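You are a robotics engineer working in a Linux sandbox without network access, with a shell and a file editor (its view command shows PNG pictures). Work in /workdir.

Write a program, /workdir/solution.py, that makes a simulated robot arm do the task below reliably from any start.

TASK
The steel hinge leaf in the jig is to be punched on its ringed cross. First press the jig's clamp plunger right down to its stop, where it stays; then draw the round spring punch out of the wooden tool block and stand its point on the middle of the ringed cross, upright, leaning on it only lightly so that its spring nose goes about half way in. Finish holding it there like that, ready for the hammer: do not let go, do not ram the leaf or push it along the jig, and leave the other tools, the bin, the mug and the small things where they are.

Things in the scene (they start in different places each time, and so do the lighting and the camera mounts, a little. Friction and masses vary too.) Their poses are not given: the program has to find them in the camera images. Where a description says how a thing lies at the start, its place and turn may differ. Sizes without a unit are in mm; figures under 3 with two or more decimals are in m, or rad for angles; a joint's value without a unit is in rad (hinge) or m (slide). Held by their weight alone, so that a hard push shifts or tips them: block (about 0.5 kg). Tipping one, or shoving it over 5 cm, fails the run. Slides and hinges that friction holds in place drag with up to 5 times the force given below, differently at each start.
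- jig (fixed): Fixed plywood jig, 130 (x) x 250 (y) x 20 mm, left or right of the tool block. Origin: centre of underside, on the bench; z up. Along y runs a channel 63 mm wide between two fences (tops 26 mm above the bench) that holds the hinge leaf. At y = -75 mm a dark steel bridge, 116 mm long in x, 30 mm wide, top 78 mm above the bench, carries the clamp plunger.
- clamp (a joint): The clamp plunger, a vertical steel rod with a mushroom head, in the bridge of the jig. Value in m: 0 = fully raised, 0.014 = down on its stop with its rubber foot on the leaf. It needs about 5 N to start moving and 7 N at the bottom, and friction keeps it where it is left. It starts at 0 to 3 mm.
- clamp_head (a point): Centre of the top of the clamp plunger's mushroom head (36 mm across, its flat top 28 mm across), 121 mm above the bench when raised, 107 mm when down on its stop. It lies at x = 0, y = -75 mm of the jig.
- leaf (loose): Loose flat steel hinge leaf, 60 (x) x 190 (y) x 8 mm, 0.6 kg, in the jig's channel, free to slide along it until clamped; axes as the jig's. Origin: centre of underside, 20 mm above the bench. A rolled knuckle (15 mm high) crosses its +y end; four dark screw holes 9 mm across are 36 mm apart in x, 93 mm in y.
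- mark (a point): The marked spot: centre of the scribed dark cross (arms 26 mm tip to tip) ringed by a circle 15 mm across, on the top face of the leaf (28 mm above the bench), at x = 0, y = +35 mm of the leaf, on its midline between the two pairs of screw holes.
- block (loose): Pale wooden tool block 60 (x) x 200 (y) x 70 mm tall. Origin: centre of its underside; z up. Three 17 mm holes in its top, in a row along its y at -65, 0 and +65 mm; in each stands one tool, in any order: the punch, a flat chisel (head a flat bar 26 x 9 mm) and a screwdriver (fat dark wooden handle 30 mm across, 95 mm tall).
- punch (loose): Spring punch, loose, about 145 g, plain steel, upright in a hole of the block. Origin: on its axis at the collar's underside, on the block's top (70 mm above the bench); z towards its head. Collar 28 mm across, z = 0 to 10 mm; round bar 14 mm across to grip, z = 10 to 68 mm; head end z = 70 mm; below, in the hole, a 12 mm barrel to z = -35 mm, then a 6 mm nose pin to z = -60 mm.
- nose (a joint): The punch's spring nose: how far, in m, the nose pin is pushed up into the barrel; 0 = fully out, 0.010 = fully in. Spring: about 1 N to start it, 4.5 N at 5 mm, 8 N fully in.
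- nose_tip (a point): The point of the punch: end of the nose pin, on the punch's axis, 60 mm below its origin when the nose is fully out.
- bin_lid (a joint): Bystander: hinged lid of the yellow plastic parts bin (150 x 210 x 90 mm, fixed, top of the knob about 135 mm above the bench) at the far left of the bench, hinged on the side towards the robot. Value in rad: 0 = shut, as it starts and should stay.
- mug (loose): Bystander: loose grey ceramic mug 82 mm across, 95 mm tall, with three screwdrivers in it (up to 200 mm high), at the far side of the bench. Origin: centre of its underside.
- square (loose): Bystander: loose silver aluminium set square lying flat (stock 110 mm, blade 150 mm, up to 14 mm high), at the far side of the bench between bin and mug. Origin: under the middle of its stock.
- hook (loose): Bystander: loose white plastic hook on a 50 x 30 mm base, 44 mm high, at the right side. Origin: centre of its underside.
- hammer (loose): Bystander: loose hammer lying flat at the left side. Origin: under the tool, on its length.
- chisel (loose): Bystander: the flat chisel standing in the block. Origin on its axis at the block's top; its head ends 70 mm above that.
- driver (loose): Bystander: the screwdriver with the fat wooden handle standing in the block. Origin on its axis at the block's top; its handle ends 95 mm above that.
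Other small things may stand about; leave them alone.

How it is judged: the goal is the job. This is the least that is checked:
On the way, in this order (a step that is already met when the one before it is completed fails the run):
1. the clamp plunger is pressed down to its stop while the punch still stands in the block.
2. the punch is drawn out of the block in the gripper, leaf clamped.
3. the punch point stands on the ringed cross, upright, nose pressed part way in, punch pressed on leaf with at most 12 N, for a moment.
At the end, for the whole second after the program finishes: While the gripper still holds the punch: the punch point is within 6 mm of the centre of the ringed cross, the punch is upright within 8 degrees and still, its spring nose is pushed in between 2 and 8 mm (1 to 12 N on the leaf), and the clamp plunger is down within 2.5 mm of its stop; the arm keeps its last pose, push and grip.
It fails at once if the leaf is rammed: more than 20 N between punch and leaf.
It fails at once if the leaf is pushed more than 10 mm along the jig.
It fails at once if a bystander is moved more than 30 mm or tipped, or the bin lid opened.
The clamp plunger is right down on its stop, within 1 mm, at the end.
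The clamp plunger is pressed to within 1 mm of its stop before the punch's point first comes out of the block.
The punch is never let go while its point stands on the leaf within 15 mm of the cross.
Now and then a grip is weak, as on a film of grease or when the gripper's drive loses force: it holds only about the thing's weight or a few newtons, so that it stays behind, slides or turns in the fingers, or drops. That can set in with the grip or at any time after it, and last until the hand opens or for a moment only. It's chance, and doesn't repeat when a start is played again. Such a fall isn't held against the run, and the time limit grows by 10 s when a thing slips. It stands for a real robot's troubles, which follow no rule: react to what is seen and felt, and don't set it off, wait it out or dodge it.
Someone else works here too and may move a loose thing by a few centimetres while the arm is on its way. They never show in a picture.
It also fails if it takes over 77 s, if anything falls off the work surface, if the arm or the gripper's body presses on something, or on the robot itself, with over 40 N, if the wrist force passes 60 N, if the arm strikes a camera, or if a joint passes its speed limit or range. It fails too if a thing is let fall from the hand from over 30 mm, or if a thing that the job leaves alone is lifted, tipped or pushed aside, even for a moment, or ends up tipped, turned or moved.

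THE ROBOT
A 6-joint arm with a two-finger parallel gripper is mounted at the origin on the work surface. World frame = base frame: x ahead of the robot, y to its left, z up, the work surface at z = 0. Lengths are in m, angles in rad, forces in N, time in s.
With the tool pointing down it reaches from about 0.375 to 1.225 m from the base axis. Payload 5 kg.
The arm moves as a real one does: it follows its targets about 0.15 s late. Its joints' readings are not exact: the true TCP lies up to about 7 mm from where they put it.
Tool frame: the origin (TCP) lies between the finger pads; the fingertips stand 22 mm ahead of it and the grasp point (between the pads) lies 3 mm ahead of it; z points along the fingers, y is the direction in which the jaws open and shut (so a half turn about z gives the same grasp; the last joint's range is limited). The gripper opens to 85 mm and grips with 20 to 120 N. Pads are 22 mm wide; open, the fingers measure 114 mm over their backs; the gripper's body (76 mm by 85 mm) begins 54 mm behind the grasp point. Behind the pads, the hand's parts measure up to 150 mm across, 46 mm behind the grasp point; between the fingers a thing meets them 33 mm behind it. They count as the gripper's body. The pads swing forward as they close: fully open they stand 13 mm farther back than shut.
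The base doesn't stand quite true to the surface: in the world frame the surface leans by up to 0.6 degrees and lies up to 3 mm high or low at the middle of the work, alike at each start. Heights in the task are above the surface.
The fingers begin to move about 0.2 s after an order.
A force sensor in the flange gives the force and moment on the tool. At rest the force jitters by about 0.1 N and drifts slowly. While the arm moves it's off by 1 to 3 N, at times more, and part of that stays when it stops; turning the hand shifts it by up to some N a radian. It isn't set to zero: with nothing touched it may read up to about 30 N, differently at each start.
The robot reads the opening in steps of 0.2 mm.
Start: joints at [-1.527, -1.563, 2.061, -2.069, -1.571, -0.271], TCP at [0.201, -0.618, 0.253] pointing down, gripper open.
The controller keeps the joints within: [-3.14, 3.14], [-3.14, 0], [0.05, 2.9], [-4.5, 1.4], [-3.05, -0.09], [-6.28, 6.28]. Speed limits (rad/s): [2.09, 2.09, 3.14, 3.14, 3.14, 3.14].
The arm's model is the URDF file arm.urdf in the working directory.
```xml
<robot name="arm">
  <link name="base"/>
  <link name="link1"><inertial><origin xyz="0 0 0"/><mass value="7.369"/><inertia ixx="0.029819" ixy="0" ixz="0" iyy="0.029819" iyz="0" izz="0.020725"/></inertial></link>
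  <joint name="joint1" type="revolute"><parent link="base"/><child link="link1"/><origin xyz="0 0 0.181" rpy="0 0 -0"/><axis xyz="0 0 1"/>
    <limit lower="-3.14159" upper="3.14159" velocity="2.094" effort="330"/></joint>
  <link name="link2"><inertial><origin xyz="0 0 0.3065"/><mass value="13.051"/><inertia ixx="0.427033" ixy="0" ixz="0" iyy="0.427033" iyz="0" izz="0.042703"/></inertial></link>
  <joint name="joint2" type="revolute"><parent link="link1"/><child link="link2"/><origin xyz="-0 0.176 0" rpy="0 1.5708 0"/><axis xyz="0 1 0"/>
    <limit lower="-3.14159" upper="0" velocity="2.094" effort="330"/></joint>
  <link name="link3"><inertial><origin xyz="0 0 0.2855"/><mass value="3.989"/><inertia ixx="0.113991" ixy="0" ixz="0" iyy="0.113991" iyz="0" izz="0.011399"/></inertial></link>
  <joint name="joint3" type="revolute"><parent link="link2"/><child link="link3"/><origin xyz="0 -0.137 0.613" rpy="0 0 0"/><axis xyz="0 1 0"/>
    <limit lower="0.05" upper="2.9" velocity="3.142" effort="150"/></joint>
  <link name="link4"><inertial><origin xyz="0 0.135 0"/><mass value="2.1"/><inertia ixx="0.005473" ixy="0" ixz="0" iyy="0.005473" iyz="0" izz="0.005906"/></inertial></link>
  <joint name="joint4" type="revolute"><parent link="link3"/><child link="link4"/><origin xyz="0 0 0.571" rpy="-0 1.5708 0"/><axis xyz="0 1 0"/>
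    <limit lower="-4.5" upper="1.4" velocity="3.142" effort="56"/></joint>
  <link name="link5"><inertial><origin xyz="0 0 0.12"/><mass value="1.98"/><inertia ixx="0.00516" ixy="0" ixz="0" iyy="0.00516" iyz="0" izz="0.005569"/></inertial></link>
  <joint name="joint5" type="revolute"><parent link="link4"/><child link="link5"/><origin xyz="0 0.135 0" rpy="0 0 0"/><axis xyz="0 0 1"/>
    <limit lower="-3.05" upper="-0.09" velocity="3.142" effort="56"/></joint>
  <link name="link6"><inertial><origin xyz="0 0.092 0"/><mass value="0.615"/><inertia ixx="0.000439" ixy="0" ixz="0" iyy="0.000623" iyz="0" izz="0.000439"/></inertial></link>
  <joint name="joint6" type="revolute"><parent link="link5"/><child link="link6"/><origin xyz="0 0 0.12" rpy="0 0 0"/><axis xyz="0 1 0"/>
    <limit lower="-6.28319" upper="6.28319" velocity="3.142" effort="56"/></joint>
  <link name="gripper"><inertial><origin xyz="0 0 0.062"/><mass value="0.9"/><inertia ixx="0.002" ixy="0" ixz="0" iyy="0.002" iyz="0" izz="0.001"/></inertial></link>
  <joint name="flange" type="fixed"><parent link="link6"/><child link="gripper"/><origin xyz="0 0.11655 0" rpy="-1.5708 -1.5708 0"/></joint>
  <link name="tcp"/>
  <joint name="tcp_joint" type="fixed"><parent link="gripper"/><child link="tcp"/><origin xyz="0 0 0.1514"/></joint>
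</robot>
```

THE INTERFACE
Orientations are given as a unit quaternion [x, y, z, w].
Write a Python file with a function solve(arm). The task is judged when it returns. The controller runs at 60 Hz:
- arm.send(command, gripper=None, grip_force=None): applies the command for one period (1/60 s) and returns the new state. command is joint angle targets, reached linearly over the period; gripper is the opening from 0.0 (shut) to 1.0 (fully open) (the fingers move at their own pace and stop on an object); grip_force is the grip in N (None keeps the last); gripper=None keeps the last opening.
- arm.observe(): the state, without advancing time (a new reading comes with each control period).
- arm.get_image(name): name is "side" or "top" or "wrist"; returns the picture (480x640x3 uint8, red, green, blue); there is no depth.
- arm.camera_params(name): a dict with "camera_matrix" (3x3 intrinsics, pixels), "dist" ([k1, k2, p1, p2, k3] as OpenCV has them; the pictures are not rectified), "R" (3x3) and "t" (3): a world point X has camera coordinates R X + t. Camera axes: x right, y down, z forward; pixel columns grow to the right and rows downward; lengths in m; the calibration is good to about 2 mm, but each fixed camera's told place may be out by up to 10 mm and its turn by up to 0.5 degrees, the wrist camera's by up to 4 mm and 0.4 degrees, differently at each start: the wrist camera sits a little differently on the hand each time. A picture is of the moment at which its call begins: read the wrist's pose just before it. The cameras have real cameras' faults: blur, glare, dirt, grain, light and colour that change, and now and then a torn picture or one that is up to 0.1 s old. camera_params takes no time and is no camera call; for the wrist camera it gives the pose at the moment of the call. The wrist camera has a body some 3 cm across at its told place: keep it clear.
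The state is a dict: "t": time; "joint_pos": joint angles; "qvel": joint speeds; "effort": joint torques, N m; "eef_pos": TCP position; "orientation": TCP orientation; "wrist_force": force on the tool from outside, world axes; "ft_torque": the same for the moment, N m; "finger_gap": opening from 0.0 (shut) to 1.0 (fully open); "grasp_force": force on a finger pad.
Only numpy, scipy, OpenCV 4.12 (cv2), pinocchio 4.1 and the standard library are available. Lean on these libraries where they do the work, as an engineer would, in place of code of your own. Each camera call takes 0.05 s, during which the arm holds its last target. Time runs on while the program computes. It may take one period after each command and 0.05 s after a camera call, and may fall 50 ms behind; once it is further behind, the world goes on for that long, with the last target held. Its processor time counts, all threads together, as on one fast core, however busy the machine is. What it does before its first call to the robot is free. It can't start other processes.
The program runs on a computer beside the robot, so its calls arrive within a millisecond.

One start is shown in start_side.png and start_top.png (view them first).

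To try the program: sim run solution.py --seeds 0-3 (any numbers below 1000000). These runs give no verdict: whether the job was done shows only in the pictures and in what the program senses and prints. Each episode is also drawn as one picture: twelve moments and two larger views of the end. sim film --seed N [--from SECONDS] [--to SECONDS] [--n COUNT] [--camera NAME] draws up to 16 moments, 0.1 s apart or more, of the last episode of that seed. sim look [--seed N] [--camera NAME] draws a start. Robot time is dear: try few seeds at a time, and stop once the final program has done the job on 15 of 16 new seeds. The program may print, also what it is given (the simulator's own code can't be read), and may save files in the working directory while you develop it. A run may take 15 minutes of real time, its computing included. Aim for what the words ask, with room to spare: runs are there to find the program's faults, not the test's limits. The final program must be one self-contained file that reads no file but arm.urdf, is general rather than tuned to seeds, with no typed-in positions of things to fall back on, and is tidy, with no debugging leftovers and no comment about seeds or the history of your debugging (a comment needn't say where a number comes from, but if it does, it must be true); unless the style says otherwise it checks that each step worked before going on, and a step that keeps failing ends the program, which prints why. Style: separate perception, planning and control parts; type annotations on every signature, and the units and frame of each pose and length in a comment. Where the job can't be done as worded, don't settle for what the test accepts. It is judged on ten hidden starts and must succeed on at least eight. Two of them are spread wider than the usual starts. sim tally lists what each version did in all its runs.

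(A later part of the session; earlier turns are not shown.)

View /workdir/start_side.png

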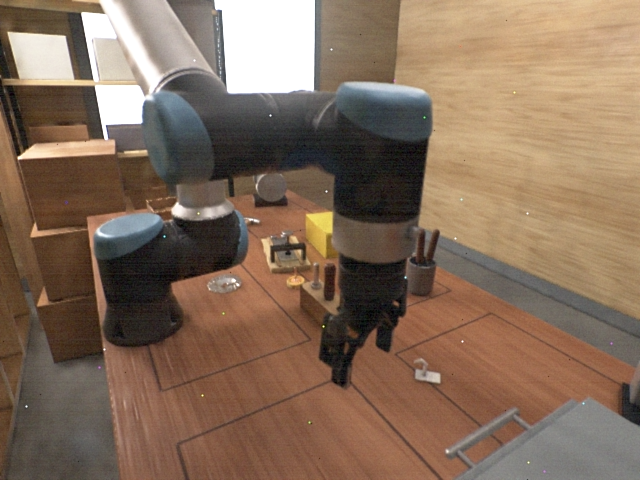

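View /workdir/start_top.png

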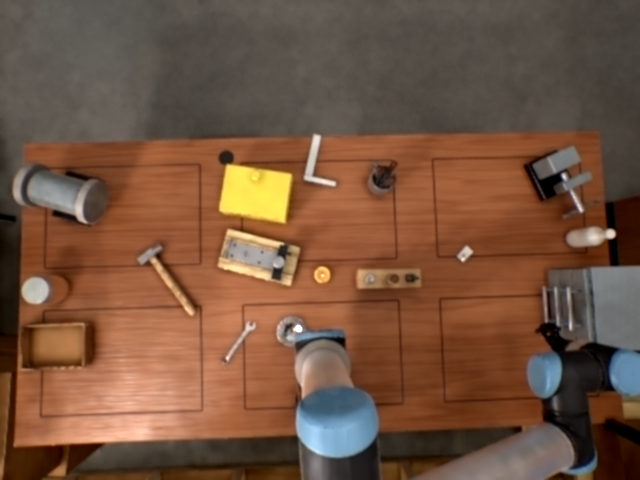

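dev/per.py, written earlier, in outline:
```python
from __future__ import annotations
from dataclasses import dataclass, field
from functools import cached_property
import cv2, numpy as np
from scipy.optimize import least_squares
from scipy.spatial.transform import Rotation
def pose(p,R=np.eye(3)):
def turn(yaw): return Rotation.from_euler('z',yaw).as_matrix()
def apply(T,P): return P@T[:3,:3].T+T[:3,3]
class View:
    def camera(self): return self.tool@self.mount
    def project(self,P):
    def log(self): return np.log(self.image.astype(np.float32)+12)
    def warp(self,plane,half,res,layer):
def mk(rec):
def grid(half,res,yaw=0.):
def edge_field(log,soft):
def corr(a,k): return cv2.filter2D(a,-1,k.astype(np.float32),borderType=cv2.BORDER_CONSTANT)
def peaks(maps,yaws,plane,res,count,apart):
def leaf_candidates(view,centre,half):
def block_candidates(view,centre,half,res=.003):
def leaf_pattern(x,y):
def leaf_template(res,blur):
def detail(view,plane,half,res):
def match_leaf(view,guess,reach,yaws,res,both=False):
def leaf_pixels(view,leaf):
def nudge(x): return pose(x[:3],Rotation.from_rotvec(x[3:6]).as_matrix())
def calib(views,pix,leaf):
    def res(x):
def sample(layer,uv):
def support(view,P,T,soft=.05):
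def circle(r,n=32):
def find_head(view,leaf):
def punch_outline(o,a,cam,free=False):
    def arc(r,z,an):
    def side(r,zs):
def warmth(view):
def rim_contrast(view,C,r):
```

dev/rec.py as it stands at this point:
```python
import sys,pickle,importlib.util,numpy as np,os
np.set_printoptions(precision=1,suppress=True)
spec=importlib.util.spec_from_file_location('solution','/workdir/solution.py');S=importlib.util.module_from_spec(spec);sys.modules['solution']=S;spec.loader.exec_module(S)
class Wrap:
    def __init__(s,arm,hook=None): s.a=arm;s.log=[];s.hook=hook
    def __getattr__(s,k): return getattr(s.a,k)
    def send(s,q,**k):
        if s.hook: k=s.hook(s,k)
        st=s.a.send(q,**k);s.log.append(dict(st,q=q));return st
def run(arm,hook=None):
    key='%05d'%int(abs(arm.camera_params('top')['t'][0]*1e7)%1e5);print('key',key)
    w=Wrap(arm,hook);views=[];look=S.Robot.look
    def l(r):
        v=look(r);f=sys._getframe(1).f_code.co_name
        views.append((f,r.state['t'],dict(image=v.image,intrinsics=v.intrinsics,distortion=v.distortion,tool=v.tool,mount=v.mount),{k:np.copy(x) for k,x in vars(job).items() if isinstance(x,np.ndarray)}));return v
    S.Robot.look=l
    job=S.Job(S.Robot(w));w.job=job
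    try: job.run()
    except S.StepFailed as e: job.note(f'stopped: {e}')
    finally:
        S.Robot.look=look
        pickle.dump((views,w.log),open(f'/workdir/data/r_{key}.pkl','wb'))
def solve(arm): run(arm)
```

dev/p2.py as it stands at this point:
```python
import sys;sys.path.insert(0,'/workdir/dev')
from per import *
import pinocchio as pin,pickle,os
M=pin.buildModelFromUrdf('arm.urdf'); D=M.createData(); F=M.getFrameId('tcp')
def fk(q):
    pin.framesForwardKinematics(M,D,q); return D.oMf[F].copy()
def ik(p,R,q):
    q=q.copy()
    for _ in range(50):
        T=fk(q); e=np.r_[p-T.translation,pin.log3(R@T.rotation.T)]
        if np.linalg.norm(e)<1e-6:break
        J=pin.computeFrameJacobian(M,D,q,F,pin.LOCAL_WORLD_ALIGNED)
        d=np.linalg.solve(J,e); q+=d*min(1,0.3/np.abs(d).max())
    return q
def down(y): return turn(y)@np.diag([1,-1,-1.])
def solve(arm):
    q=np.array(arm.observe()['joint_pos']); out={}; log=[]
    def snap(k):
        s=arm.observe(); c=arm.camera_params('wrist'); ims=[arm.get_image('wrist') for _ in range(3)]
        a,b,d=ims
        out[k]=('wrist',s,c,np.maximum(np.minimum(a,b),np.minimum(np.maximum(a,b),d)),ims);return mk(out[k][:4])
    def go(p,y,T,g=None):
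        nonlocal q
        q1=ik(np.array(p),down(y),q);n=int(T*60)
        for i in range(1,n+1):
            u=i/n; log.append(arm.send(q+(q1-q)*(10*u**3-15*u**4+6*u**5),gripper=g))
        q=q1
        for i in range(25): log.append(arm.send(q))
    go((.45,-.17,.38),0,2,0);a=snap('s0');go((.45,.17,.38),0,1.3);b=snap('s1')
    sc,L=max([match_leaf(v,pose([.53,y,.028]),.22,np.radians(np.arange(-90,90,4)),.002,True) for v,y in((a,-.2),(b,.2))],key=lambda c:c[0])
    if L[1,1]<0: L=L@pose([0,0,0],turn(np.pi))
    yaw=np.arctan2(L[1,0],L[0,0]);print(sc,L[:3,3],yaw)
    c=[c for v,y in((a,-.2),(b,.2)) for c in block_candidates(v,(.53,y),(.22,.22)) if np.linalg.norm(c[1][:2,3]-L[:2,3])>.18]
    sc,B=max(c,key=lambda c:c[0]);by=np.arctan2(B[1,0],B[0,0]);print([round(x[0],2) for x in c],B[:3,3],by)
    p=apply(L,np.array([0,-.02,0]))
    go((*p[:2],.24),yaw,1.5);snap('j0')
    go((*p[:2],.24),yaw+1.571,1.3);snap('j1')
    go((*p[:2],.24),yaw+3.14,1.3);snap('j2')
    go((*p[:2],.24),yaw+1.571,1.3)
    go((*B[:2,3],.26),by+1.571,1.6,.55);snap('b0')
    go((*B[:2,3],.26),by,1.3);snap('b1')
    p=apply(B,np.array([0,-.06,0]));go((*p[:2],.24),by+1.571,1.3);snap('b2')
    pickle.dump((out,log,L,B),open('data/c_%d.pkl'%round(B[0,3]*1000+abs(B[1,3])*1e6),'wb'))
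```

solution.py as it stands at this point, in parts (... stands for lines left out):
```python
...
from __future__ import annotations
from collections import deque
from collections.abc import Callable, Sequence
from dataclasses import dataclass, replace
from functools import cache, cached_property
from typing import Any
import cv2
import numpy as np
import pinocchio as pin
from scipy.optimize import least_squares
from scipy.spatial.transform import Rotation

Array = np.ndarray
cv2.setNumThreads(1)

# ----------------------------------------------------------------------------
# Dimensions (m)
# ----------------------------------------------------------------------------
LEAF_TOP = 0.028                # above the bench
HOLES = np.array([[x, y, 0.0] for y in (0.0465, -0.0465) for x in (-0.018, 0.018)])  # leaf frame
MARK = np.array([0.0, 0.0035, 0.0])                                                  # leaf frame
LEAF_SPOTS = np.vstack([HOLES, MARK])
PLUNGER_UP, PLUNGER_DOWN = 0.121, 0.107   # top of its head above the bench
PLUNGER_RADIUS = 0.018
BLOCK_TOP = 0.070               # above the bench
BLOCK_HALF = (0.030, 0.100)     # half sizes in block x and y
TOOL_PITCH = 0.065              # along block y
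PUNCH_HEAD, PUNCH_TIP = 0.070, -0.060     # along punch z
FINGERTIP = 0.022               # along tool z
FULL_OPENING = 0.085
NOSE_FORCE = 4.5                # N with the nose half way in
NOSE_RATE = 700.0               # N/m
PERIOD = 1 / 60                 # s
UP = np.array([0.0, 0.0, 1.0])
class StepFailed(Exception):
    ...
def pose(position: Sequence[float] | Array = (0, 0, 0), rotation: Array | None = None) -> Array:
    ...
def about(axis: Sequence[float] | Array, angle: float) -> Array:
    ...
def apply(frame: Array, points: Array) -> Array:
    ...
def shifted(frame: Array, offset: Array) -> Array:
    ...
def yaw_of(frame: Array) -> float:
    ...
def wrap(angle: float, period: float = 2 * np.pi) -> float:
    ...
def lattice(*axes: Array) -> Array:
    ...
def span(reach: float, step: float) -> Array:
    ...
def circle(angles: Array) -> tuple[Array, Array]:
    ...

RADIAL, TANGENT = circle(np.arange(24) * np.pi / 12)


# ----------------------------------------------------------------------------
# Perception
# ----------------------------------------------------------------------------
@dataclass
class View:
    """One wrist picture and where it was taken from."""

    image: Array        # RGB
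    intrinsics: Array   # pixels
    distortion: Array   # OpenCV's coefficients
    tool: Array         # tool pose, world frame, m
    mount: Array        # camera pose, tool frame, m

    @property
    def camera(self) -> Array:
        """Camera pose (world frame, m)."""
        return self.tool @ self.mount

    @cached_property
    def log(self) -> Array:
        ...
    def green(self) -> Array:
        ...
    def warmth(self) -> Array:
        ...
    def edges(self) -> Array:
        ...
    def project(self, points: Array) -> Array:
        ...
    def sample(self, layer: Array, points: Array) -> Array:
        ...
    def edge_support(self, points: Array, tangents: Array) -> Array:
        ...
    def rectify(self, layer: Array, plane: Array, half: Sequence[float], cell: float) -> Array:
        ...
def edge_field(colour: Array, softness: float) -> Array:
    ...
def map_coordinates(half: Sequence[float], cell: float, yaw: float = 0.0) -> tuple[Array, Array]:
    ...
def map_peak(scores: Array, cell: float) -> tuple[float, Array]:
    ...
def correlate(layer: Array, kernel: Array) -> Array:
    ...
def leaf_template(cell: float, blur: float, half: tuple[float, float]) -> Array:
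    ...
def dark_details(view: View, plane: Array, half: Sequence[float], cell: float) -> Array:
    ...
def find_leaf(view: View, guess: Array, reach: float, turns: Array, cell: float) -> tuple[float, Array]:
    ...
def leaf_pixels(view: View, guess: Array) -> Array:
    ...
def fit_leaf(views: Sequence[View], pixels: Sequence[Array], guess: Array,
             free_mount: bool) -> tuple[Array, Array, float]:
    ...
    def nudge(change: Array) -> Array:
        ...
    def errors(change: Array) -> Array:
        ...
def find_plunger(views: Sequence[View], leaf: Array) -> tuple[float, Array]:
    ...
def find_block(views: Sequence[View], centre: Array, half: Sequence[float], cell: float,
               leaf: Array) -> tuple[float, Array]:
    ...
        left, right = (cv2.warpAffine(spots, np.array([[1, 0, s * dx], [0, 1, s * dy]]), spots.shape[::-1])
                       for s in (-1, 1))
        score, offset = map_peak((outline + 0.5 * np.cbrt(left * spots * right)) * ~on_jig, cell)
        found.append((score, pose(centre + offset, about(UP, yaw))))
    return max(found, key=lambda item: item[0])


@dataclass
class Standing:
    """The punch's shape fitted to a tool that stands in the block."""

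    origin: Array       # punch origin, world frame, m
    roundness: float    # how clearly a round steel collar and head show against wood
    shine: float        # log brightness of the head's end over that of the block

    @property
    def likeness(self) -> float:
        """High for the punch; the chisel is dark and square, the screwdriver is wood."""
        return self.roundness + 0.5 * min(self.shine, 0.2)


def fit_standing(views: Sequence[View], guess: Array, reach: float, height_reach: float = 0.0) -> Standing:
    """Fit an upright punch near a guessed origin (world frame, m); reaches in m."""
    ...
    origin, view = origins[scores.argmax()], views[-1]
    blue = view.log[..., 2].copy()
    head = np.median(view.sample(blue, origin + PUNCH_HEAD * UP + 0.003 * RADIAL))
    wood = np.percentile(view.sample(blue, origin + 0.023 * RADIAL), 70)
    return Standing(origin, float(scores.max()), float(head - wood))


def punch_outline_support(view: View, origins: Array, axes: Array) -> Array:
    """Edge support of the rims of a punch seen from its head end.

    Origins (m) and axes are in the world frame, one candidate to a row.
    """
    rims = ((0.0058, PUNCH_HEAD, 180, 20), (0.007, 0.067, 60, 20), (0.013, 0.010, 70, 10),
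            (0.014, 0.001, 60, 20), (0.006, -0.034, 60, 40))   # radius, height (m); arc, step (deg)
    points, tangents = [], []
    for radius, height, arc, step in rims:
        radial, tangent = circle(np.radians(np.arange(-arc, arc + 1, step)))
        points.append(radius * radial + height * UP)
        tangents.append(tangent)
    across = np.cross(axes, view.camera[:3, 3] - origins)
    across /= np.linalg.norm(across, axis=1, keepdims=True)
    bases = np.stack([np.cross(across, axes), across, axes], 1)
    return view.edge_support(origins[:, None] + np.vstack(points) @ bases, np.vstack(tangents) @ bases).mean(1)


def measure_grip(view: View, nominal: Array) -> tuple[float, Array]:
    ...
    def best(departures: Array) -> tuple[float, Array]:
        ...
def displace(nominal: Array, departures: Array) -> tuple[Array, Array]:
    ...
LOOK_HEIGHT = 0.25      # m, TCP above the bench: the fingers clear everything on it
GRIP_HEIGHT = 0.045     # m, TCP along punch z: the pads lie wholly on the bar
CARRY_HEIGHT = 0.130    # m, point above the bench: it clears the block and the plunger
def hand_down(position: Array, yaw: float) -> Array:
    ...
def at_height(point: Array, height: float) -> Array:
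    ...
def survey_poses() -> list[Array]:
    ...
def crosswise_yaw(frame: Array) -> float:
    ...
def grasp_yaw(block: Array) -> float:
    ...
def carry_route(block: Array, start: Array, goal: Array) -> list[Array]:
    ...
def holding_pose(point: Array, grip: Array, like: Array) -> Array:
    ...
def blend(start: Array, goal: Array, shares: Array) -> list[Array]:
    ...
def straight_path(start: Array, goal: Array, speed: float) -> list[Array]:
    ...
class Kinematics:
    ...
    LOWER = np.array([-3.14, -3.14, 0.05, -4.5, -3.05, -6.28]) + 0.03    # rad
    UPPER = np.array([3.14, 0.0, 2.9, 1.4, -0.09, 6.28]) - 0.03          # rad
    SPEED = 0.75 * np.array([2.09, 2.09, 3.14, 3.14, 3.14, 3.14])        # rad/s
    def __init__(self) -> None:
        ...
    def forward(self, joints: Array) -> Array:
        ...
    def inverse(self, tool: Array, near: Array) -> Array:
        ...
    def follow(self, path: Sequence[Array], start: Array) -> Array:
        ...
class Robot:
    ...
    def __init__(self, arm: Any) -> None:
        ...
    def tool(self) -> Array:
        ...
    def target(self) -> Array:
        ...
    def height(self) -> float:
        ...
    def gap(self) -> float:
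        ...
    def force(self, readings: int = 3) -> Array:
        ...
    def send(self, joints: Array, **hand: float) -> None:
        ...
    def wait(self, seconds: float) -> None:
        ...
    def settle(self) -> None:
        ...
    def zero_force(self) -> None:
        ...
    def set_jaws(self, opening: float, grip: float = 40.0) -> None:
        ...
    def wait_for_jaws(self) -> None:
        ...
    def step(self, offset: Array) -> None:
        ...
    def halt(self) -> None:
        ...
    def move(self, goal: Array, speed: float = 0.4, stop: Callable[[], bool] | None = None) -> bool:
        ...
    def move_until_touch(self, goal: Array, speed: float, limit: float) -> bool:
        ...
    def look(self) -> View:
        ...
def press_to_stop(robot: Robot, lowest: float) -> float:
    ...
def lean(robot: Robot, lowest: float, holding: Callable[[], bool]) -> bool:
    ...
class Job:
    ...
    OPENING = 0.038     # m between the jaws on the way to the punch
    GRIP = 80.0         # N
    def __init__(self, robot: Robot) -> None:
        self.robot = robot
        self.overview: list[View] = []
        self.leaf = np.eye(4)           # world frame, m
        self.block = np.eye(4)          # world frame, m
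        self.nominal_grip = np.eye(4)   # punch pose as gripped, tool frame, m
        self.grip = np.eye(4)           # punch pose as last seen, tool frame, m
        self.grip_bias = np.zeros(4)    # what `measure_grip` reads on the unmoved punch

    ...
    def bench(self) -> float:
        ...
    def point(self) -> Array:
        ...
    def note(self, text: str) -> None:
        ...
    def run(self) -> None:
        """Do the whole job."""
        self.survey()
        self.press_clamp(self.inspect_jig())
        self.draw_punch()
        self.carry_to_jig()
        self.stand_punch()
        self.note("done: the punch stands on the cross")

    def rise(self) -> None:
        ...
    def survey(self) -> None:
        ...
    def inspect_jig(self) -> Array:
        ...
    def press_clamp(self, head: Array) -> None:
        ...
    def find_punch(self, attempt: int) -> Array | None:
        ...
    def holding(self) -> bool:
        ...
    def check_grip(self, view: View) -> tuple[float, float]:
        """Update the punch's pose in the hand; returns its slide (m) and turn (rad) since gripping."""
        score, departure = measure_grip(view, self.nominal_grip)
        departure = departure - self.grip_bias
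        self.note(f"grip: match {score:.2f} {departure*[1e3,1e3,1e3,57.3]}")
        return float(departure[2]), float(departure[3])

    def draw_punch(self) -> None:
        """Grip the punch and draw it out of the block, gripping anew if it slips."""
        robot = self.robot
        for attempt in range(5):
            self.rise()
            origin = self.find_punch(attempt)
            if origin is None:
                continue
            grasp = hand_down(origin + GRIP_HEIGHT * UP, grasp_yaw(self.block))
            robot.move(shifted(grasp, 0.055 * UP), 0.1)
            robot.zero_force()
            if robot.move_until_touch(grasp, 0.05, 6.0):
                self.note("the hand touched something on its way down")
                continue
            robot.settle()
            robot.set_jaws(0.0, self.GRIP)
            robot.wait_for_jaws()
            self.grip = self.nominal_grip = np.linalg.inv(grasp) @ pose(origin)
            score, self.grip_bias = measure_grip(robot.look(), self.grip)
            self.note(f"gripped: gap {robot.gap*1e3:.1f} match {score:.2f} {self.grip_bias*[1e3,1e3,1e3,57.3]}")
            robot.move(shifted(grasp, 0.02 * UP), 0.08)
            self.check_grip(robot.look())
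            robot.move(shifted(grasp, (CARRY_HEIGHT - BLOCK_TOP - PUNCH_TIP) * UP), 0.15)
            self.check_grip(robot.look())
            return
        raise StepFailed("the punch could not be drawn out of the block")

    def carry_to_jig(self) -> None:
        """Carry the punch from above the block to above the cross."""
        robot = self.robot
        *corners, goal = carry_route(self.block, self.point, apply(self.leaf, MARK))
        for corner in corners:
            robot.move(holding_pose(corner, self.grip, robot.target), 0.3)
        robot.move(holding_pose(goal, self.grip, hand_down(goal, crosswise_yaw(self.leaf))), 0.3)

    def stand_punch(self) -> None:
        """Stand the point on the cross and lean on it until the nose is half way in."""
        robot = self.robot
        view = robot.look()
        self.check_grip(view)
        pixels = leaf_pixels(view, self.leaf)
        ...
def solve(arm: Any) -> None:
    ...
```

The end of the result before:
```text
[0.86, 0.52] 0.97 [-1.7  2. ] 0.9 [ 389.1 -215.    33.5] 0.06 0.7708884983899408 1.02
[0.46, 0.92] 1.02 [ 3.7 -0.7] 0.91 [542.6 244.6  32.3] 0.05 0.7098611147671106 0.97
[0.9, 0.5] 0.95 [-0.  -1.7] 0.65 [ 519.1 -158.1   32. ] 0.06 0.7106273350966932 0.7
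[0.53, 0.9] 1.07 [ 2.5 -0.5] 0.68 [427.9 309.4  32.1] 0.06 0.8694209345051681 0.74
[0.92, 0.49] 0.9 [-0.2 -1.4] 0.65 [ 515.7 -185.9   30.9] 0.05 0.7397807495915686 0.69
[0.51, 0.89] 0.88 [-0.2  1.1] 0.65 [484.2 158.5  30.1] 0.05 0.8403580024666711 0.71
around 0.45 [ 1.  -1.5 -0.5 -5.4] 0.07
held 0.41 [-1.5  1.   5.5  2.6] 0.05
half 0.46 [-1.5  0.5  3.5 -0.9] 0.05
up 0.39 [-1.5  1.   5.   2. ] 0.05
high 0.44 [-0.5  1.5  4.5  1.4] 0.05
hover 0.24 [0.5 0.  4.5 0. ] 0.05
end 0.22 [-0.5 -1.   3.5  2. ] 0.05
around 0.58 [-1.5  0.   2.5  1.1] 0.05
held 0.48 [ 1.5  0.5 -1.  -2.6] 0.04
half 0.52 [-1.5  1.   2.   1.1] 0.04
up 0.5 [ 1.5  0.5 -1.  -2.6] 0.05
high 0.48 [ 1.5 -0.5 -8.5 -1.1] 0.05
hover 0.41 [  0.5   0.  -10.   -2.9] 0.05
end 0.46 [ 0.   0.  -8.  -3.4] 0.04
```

```bash
cd /workdir; python - <<'E'
s=open('solution.py').read()
i=s.index('def punch_outline_support');j=s.index('# ----------------------------------------------------------------------------\n# Planning')
s=s[:i]+'''class GripTracker:
    """Measures how the punch has moved in the fingers, against a picture taken on gripping it."""

    def __init__(self, reference: View, grip: Array) -> None:
        """`grip` is the punch's pose (tool frame, m) in the reference picture."""
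        self.grip = grip
        origin, axis = grip[:3, 3], grip[:3, 2]
        towards = np.cross([0.0, 1.0, 0.0], axis)
        towards *= np.sign(towards @ (reference.mount[:3, 3] - origin))
        basis = np.array([towards, [0.0, 1.0, 0.0], axis])
        head = lattice(span(0.0077, 0.0007), span(0.0056, 0.0007), np.array([PUNCH_HEAD - 0.001]))
        collar = lattice(np.arange(0.005, 0.016, 0.0008), span(0.008, 0.001), np.array([0.009]))
        head = head[np.hypot(head[:, 0], head[:, 1]) < 0.008]
        collar = collar[abs(np.hypot(collar[:, 0], collar[:, 1]) - 0.012) < 0.0035]
        self.patches = [origin + patch @ basis for patch in (head, collar)]     # tool frame, m
        self.patterns = [reference.sample(reference.edges, apply(reference.tool, patch)).ravel()
                         for patch in self.patches]

    def motions(self, slips: Array) -> Array:
        """Motions (tool frame) for rows of slide towards the point (m) and turn about tool y (rad)."""
        turns = Rotation.from_rotvec(slips[:, 1:] * [0, 1, 0])
        out = np.tile(np.eye(4), (len(slips), 1, 1))
        out[:, :3, :3] = turns.as_matrix()
        out[:, :3, 3] = -slips[:, :1] * turns.apply(self.grip[:3, 2])
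        return out

    def measure(self, view: View) -> Slip:
        """The slip that best explains the picture."""
        def best(slips: Array) -> Slip:
            motions = self.motions(slips)
            world = (view.tool @ motions).astype(np.float32)
            scores = np.zeros(len(slips))
            for patch, pattern in zip(self.patches, self.patterns):
                points = patch.astype(np.float32) @ world[:, :3, :3].transpose(0, 2, 1) + world[:, None, :3, 3]
                seen = view.sample(view.edges, points).reshape(len(slips), -1)
                scores += 0.5 * seen @ pattern / (np.linalg.norm(seen, axis=1) * np.linalg.norm(pattern) + 1e-6)
            k = np.argmax(scores - 0.2 * abs(slips[:, 1]))
            return Slip(float(scores[k]), *slips[k], motions[k] @ self.grip)

        rough = best(lattice(np.arange(-0.008, 0.042, 0.001), span(0.4, 0.02)))
        return best([rough.slide, rough.turn] + lattice(span(0.001, 0.00025), span(0.02, 0.005)))


'''+s[j:]
s=s.replace('class GripTracker:','''@dataclass
class Slip:
    """How the punch has moved in the fingers since it was gripped."""

    match: float    # 1 for a perfect match with the reference picture
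    slide: float    # m, towards the point
    turn: float     # rad, about tool y
    grip: Array     # punch pose now, tool frame, m


class GripTracker:''')
i=s.index('        score, departure = measure_grip');j=s.index('    def draw_punch')
s=s[:i]+'''        slip = self.tracker.measure(view)
        self.note(f"grip: match {slip.match:.2f} {slip.slide*1e3:.1f} {slip.turn*57.3:.1f} gap {self.robot.gap*1e3:.1f} f {self.robot.state['grasp_force']:.0f}")

'''+s[j:]
i=s.index('            score, self.grip_bias = measure');j=s.index('            robot.move(shifted(grasp, 0.02 * UP)')
s=s[:i]+'            self.tracker = GripTracker(robot.look(), self.grip)\n'+s[j:]
open('solution.py','w').write(s)
E
cat > dev/t7.py <<'E'
import sys,pickle,glob,time;sys.path[:0]=['.','dev']
import per,solution as S,numpy as np
def cv(r,m=None):
    v=per.mk(r[:4]);return S.View(v.image,v.K,np.zeros(5),v.tool,v.mount if m is None else m)
for f in glob.glob('data/g_*'):
    o,l,leaf,m,p=pickle.load(open(f,'rb'));tr=S.GripTracker(cv(o['held'],m),S.pose([0,0,.044],np.diag([1.,-1,-1])))
    for k in('around','held','half','up','high','hover','end','over'):
        t=time.time();r=tr.measure(cv(o[k],m));print(k,round(r.match,2),round(r.slide*1e3,1),round(r.turn*57.3,1),round(time.time()-t,2))
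E
python dev/t7.py
cat > dev/p4.py <<'E'
import sys;sys.path.insert(0,'/workdir/dev')
from rec import *
import rec
G=S.GripTracker.__init__
def solve(arm):
    orig=S.Job.check_grip;done=[]
    def init(self,ref,grip):
        G(self,ref,grip);r=job[0].robot;g=r.target
        r.set_jaws(.0165);r.wait_for_jaws()
        for sl,tu in[(0,0),(5,0),(12,0),(20,0),(30,0),(38,0),(20,10),(10,-8),(4,5),(4,-4),(0,0)]:
            r.move(S.shifted(g,sl*1e-3*S.UP)@S.pose(rotation=S.about([0,1,0],-np.radians(tu))),.1)
            x=self.measure(r.look());print(sl,tu,'-> %.2f %.1f %.1f'%(x.match,x.slide*1e3,x.turn*57.3),r.force())
        r.set_jaws(0,80);r.wait_for_jaws()
    job=[];J=S.Job.__init__
    def ji(self,r):J(self,r);job.append(self)
    S.Job.__init__=ji;S.GripTracker.__init__=init
    rec.run(arm)
E
sim run dev/p4.py --seeds 3-5
```

```text
around 0.72 0.0 0.0 0.09
held 1.0 0.0 0.0 0.08
half 0.86 0.2 0.3 0.07
up 0.77 0.0 0.0 0.07
high 0.71 0.2 0.3 0.07
hover 0.66 0.2 0.0 0.07
end 0.73 0.0 0.0 0.07
over 0.23 6.5 -12.3 0.07
around 0.65 0.2 -0.3 0.07
held 1.0 0.0 0.0 0.08
half 0.87 0.0 0.0 0.07
up 0.81 0.0 0.0 0.07
high 0.51 -0.5 -0.6 0.07
hover 0.4 -0.8 -0.6 0.07
end 0.37 -0.5 -0.6 0.07
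over 0.25 40.0 6.0 0.07
seed 3: ran (48.17 s, 1.93 s of it while the program computed)
  peaks (forces smoothed over 0.04 s; joint_speed as a share of its limit): {'wrist_N': 19.8, 'joint_speed': 0.57}
  printed:
    key 73149
      3.7 s  survey: leaf match 0.91, block match 1.07
      8.2 s  jig: fit error 0.05 px, plunger match 0.84
     15.1 s  clamp: travelled 12.7 mm, stopped by 15 N, +0.2 mm from the expected height
     17.7 s  block match 1.17, tools' likeness to the punch 0.52, -0.02, -0.25
     20.4 s  punch: likeness 0.58 0.48 0.44 [-1.5 -0.5 -1. ]
    0 0 -> 0.76 0.0 0.0 [ 0.2  0.3 -0. ]
    5 0 -> 0.55 7.2 5.2 [ 0.1  0.2 -0.2]
    12 0 -> 0.56 12.2 0.9 [-0.   0.4 -0.6]
    20 0 -> 0.63 20.5 0.6 [ 0.1 -0.3 -0.3]
    30 0 -> 0.59 30.8 0.9 [-0.4  0.  -0.7]
    38 0 -> 0.57 39.2 0.3 [ 0.4 -0.1 -0.4]
    20 10 -> 0.54 20.0 13.5 [-0.1 -0.1  0.4]
    10 -8 -> 0.52 12.2 -6.9 [ 0.  -0.2 -0.5]
    4 5 -> 0.53 5.5 9.7 [-0.1  0.3  0.1]
    4 -4 -> 0.61 4.8 -3.2 [-0.3 -0.1 -0.3]
    0 0 -> 0.75 0.0 0.0 [0.  0.5 0.6]
     34.9 s  grip: match 0.91 -0.2 -0.3 gap 12.1 f 78
     36.4 s  grip: match 0.74 0.2 0.3 gap 12.1 f 78
     40.0 s  grip: match 0.40 -2.0 -3.7 gap 12.1 f 78
     40.0 s  cross: 5 0.05 [ 0.2 -0.   0. ]
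     46.4 s  lean True depth 8.0 F [-0.7 -0.2  4.2]
     46.8 s  grip: match 0.44 -7.2 1.4 gap 12.1 f 78
     46.8 s  done: the punch stands on the cross
seed 4: ran (47.29 s, 1.76 s of it while the program computed)
  peaks (forces smoothed over 0.04 s; joint_speed as a share of its limit): {'wrist_N': 18.04, 'joint_speed': 0.6}
  printed:
    key 92138
      3.7 s  survey: leaf match 0.93, block match 0.90
      8.3 s  jig: fit error 0.05 px, plunger match 0.73
     14.6 s  clamp: travelled 12.6 mm, stopped by 15 N, +4.7 mm from the expected height
     17.5 s  block match 1.00, tools' likeness to the punch 0.53, 0.08, 0.06
     20.2 s  punch: likeness 0.59 0.49 0.45 [ 0.  1. -4.]
    0 0 -> 0.84 -0.2 0.0 [-0.1  0.3 -0.3]
    5 0 -> 0.80 5.0 0.0 [ 0.1  0.2 -0.4]
    12 0 -> 0.76 12.0 0.0 [ 0.8  0.4 -0.7]
    20 0 -> 0.74 20.0 0.0 [-0.1  0.2 -0.8]
    30 0 -> 0.72 30.5 -0.3 [0.7 0.  0.1]
    38 0 -> 0.71 38.5 -0.3 [ 0.1 -0.1 -0.6]
    20 10 -> 0.73 20.2 9.7 [ 0.2  0.4 -0.6]
    10 -8 -> 0.67 10.0 -8.0 [ 0.2 -0.6 -0.2]
    4 5 -> 0.82 3.8 4.9 [ 0.1  0.6 -0.7]
    4 -4 -> 0.74 4.0 -4.0 [ 0.2 -0.7 -0.3]
    0 0 -> 0.85 -0.2 0.0 [ 0.2  0.4 -0.7]
     34.2 s  grip: match 0.90 0.0 0.0 gap 12.1 f 78
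     35.7 s  grip: match 0.88 0.0 0.0 gap 12.1 f 78
     39.2 s  grip: match 0.50 0.3 0.6 gap 12.1 f 78
     39.2 s  cross: 5 0.04 [ 0.2 -0.   0. ]
     45.5 s  lean True depth 7.9 F [-0.2  0.7  4.8]
     45.9 s  grip: match 0.40 -4.8 1.1 gap 12.1 f 78
     45.9 s  done: the punch stands on the cross
seed 5: ran (46.2 s, 1.5 s of it while the program computed)
  peaks (forces smoothed over 0.04 s; joint_speed as a share of its limit): {'wrist_N': 19.49, 'joint_speed': 0.57}
  printed:
    key 55582
      3.7 s  survey: leaf match 0.89, block match 0.89
      8.1 s  jig: fit error 0.06 px, plunger match 0.84
     14.8 s  clamp: travelled 13.4 mm, stopped by 15 N, +2.6 mm from the expected height
     17.2 s  block match 1.07, tools' likeness to the punch 0.39, -0.14, -0.20
     19.9 s  punch: likeness 0.47 0.46 0.43 [ 0.5 -1.   4. ]
    0 0 -> 0.71 0.2 0.0 [ 0.   0.6 -0.3]
    5 0 -> 0.62 4.8 0.3 [-0.2  0.3 -0.7]
    12 0 -> 0.59 11.8 0.6 [-0.2  0.3 -0.6]
    20 0 -> 0.64 19.2 0.6 [-0.1  0.2 -0.6]
    30 0 -> 0.58 29.0 0.3 [-0.4  0.5 -0.3]
    38 0 -> 0.58 37.0 0.0 [-0.2  0.1 -0.2]
    20 10 -> 0.61 20.2 10.3 [-0.7 -1.1  1.1]
    10 -8 -> 0.57 8.8 -8.0 [-0.3  1.3 -0.7]
    4 5 -> 0.61 4.2 5.4 [ 0.1 -0.4  0.6]
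    4 -4 -> 0.60 3.8 -3.7 [-0.1  0.5 -0.3]
    0 0 -> 0.70 0.0 0.0 [-0.3  0.1 -0.1]
     33.8 s  grip: match 0.94 0.0 0.0 gap 12.1 f 78
     35.3 s  grip: match 0.90 0.0 0.0 gap 12.1 f 78
     38.2 s  grip: match 0.42 -0.8 -0.9 gap 12.1 f 78
     38.2 s  cross: 5 0.04 [0.1 0.2 0. ]
     44.5 s  lean True depth 4.9 F [-1.4 -0.   4.4]
     44.8 s  grip: match 0.42 -7.0 4.0 gap 12.1 f 78
     44.8 s  done: the punch stands on the cross
seed 3 drawn, picture: /workdir/pics/film_20_3.png
seed 4 drawn, picture: /workdir/pics/film_20_4.png
seed 5 drawn, picture: /workdir/pics/film_20_5.png
3 run
```

```bash
cd /workdir; cat > dev/v.py <<'E'
import sys,pickle,glob,time,cv2;sys.path[:0]=['.','dev']
import solution as S,numpy as np
def load(k):
    vs,log=pickle.load(open(f'data/r_{k}.pkl','rb'));return [(f,t,S.View(**d),j) for f,t,d,j in vs],log
def crop(v,k=3.5):
    a=cv2.resize(v.image[235:355,305:385],None,fx=k,fy=k,interpolation=cv2.INTER_CUBIC);return (255*(a/255.)**.6).astype(np.uint8)
E
python -c "
import sys;sys.path.insert(0,'dev')
from v import *
rows=[]
for k in('73149','92138','55582'):
    vs,log=load(k);d=[x for x in vs if x[0] in('draw_punch','stand_punch')]
    rows.append(np.hstack([crop(x[2],4) for x in d]))
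    t=vs[-1][1];c=[s for s in log if t-4.6<s['t']<t];print([(round(s['eef_pos'][2]*1e3,1),round(s['wrist_force'][2]-c[0]['wrist_force'][2],1)) for s in c[::10]].__repr__().replace('np.float64',''))
cv2.imwrite('m0.png',np.vstack(rows)[...,::-1])
"
```

View /workdir/m0.png

View /workdir/pics/film_20_5.png

```text
[((161.3), (0.0)), ((156.4), (-0.3)), ((151.5), (-0.3)), ((146.6), (0.6)), ((144.3), (-0.2)), ((144.0), (-0.3)), ((144.0), (-0.1)), ((143.5), (0.1)), ((142.2), (0.2)), ((140.9), (-0.4)), ((139.6), (-0.3)), ((138.2), (-0.0)), ((136.9), (-0.0)), ((135.5), (0.2)), ((134.2), (0.1)), ((133.0), (1.5)), ((131.7), (2.5)), ((130.6), (3.6)), ((129.8), (3.7)), ((129.5), (4.0)), ((129.2), (4.1)), ((129.1), (3.9)), ((129.1), (3.7)), ((129.1), (4.0)), ((129.1), (4.1)), ((129.1), (4.0)), ((129.1), (4.0))]
[((167.2), (0.0)), ((162.2), (0.2)), ((157.3), (0.5)), ((152.4), (-0.0)), ((148.3), (0.8)), ((147.4), (0.8)), ((147.4), (0.7)), ((147.3), (0.8)), ((146.2), (0.7)), ((144.9), (0.6)), ((143.6), (-0.2)), ((142.3), (-0.0)), ((140.9), (-0.1)), ((139.6), (0.2)), ((138.3), (1.9)), ((137.0), (2.2)), ((135.8), (3.0)), ((134.5), (3.4)), ((133.7), (4.5)), ((133.1), (4.9)), ((132.7), (5.5)), ((132.6), (5.3)), ((132.6), (5.6)), ((132.6), (5.5)), ((132.6), (5.5)), ((132.6), (5.6)), ((132.6), (5.7))]
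[((169.1), (0.0)), ((164.2), (1.0)), ((159.2), (0.5)), ((154.3), (0.7)), ((149.4), (0.7)), ((145.7), (0.4)), ((145.0), (0.8)), ((144.9), (0.7)), ((144.7), (0.7)), ((143.5), (0.0)), ((142.2), (0.1)), ((140.8), (0.4)), ((139.5), (-0.1)), ((138.2), (2.2)), ((137.0), (2.7)), ((135.7), (3.9)), ((134.7), (4.0)), ((134.1), (4.8)), ((133.7), (4.6)), ((133.4), (5.0)), ((133.2), (5.4)), ((133.1), (5.1)), ((133.1), (5.1)), ((133.1), (5.2)), ((133.1), (5.4)), ((133.1), (5.2)), ((133.1), (4.9))]
```

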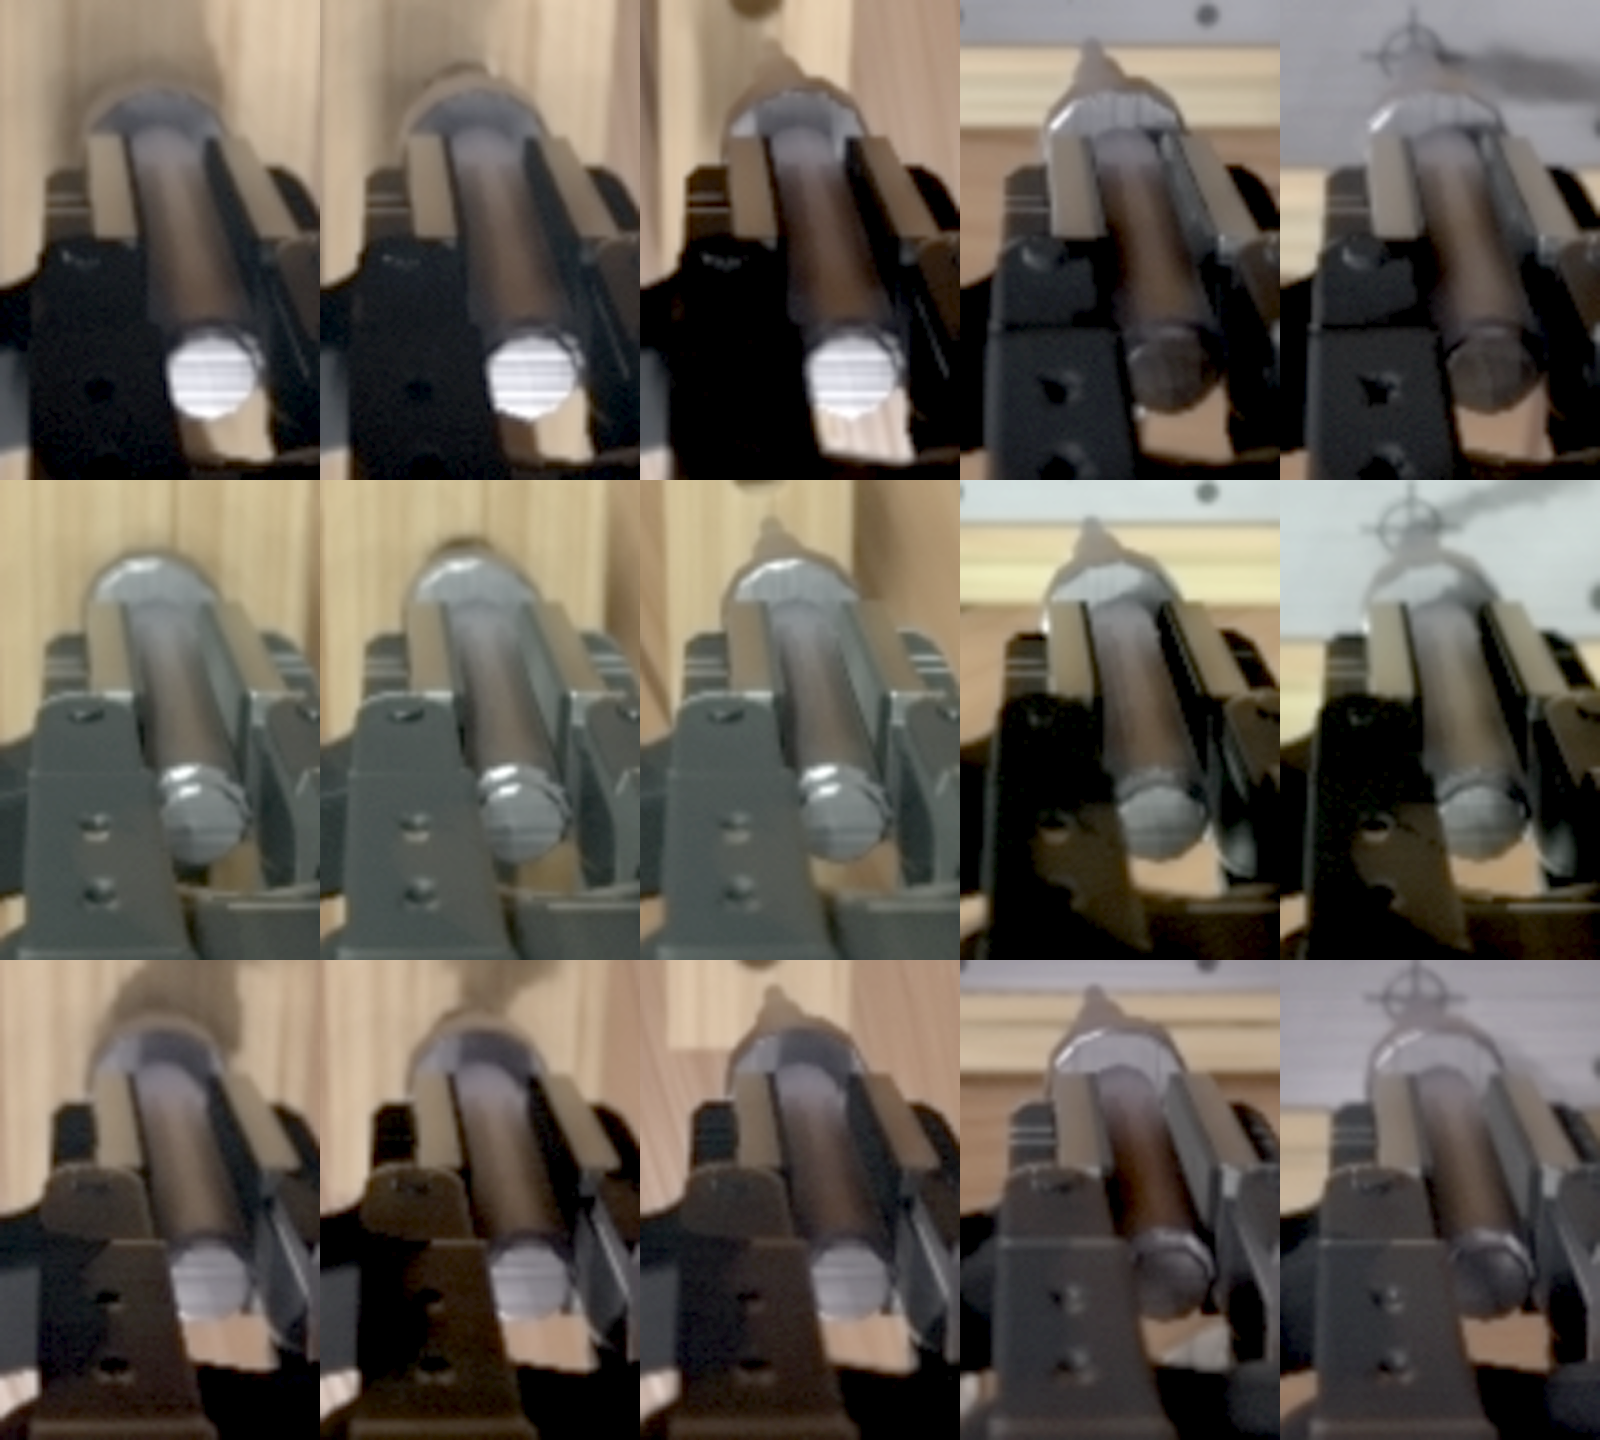

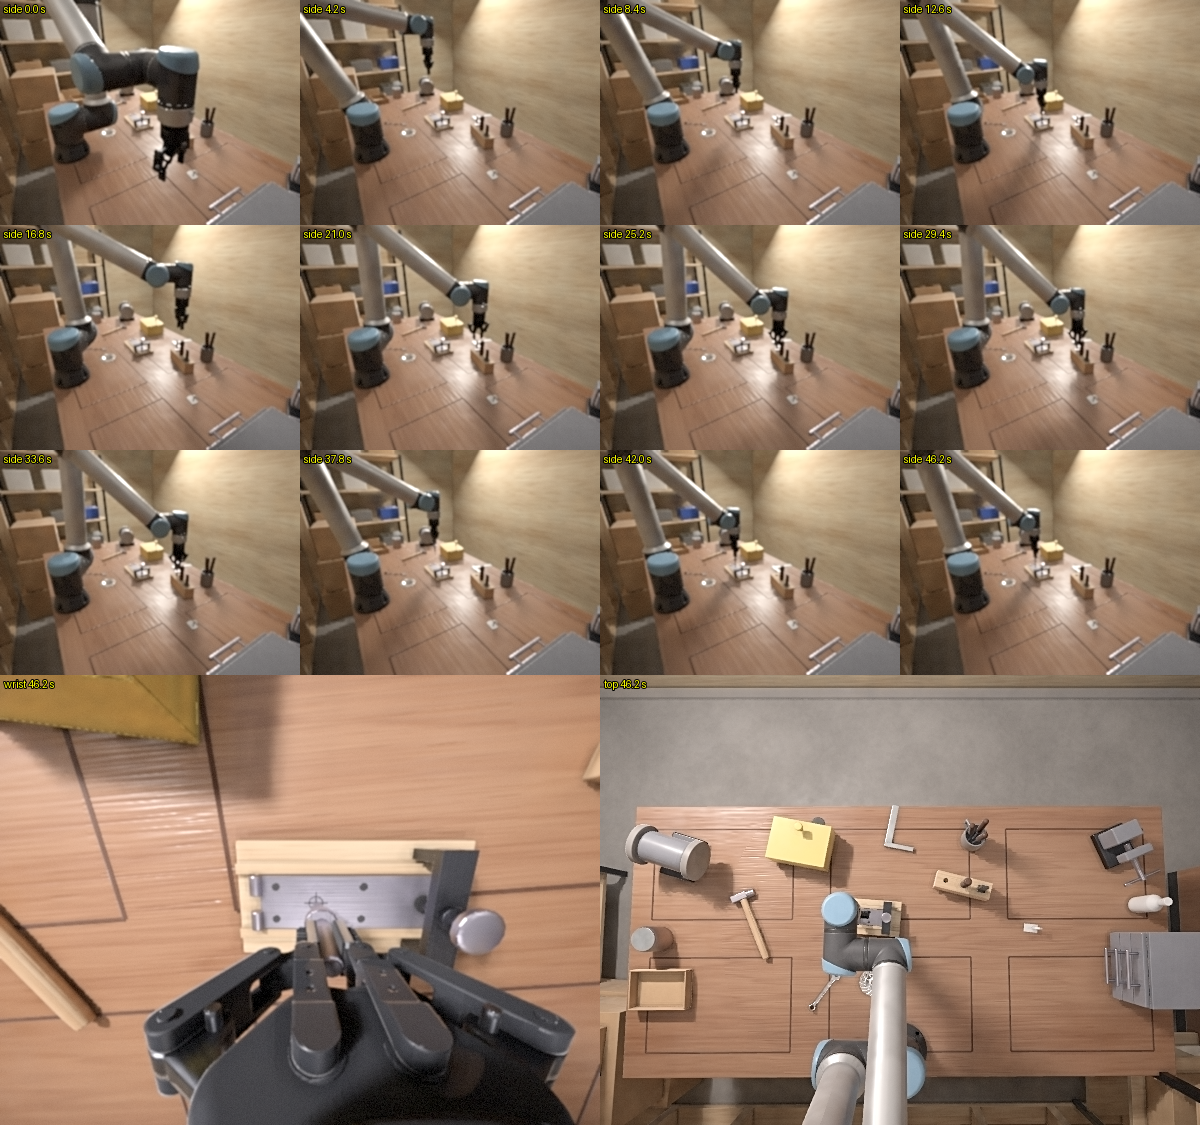

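```bash
cd /workdir; cat > dev/t8.py <<'E'
import sys;sys.path.insert(0,'dev')
from v import *
import per
truth=[(0,0),(5,0),(12,0),(20,0),(30,0),(38,0),(20,10),(10,-8),(4,5),(4,-4),(0,0)]
def grad(w,soft):
    g=np.dstack([cv2.Sobel(w,cv2.CV_32F,1,0,scale=1/8),cv2.Sobel(w,cv2.CV_32F,0,1,scale=1/8)]);return g/np.sqrt((g**2).sum(-1,keepdims=True)+soft**2)
def chroma(v):
    im=cv2.GaussianBlur(v.image.astype(np.float32),(0,0),.8);return (im[...,0]-im[...,2])/(im[...,0]+im[...,2]+20)*2
F={'edge':lambda v:S.edge_field(v.log,.04),'warm':lambda v:grad(v.warmth,.04),'chroma':lambda v:grad(chroma(v),.04),'warm.08':lambda v:grad(v.warmth,.08),
 'both':lambda v:np.dstack([S.edge_field(v.log,.04)*.6,grad(v.warmth,.04)]),'both1':lambda v:np.dstack([S.edge_field(v.log,.04),grad(v.warmth,.04)]),'both.4':lambda v:np.dstack([S.edge_field(v.log,.04)*.4,grad(v.warmth,.04)])}
cases=[]
for k in('73149','92138','55582'):
    vs,log=load(k);d=[x[2] for x in vs if x[0] in('draw_punch','stand_punch')];g=vs[-1][3]['nominal_grip']
    T=[(x[2],t) for x,t in zip([x for x in vs if x[0]=='init'],truth)]
    cases+=[('same',d[0],g,T),('still',d[0],g,[(v,(0,0)) for v in d[1:]]),('cross',d[3],g,T)]
for f in glob.glob('data/g_*'):
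    o,l,leaf,m,p=pickle.load(open(f,'rb'))
    cv=lambda k:(lambda v:S.View(v.image,v.K,np.zeros(5),v.tool,m))(per.mk(o[k][:4]))
    cases.append(('still',cv('held'),S.pose([0,0,.044],np.diag([1.,-1,-1])),[(cv(k),(0,0)) for k in('half','up','high','hover','end')]))
for n,f in F.items():
    R={}
    for kind,ref,g,T in cases:
        ref.__dict__['edges']=f(ref);tr=S.GripTracker(ref,g)
        for v,t in T:
            v.__dict__['edges']=f(v);r=tr.measure(v);R.setdefault(kind,[]).append((abs(r.slide*1e3-t[0]),abs(r.turn*57.3-t[1]),r.match))
    print(n,*[f'{k}: med {np.median(r,0).round(2)} max {np.max(r,0)[:2].round(1)} bad {(np.max(np.array(r)[:,:2],1)>2.5).sum()}/{len(r)} min {np.min(r,0)[2]:.2f}' for k,r in R.items()],sep='\n   ')
E
python dev/t8.py
```

```text
edge
   same: med [0.25 0.29 0.63] max [2.2 5.2] bad 3/33 min 0.52
   still: med [0.25 0.29 0.72] max [7.2 4. ] bad 4/22 min 0.37
   cross: med [2.75 2.29 0.45] max [21.2 14.6] bad 21/33 min 0.35
warm
   same: med [0.5  0.28 0.85] max [3.2 0.6] bad 1/33 min 0.73
   still: med [0.5  0.72 0.77] max [3.5 4.9] bad 5/22 min 0.60
   cross: med [3.   0.57 0.67] max [7.  2.3] bad 17/33 min 0.57
chroma
   same: med [0.5  0.28 0.86] max [2.5 0.8] bad 0/33 min 0.73
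   still: med [0.5  0.72 0.77] max [3.3 4.9] bad 5/22 min 0.62
   cross: med [2.5  0.83 0.68] max [7.  2.3] bad 16/33 min 0.58
warm.08
   same: med [0.5  0.28 0.85] max [3.  0.8] bad 1/33 min 0.74
   still: med [0.63 0.57 0.76] max [3.5 4.6] bad 5/22 min 0.59
   cross: med [3.25 0.86 0.69] max [5.8 2. ] bad 19/33 min 0.57
both
   same: med [0.25 0.03 0.8 ] max [2.  0.6] bad 0/33 min 0.70
   still: med [0.25 0.57 0.7 ] max [2.8 4. ] bad 2/22 min 0.44
   cross: med [1.75 0.57 0.56] max [6.8 2. ] bad 11/33 min 0.48
both1
   same: med [0.25 0.16 0.74] max [1.8 0.6] bad 0/33 min 0.67
   still: med [0.25 0.43 0.67] max [1.5 2. ] bad 0/22 min 0.39
   cross: med [1.   1.15 0.5 ] max [9.8 6.9] bad 8/33 min 0.43
both.4
   same: med [0.25 0.   0.82] max [2.8 0.6] bad 1/33 min 0.72
   still: med [0.38 0.86 0.73] max [2.8 4. ] bad 4/22 min 0.50
   cross: med [2.25 0.57 0.61] max [7. 2.] bad 14/33 min 0.51
```

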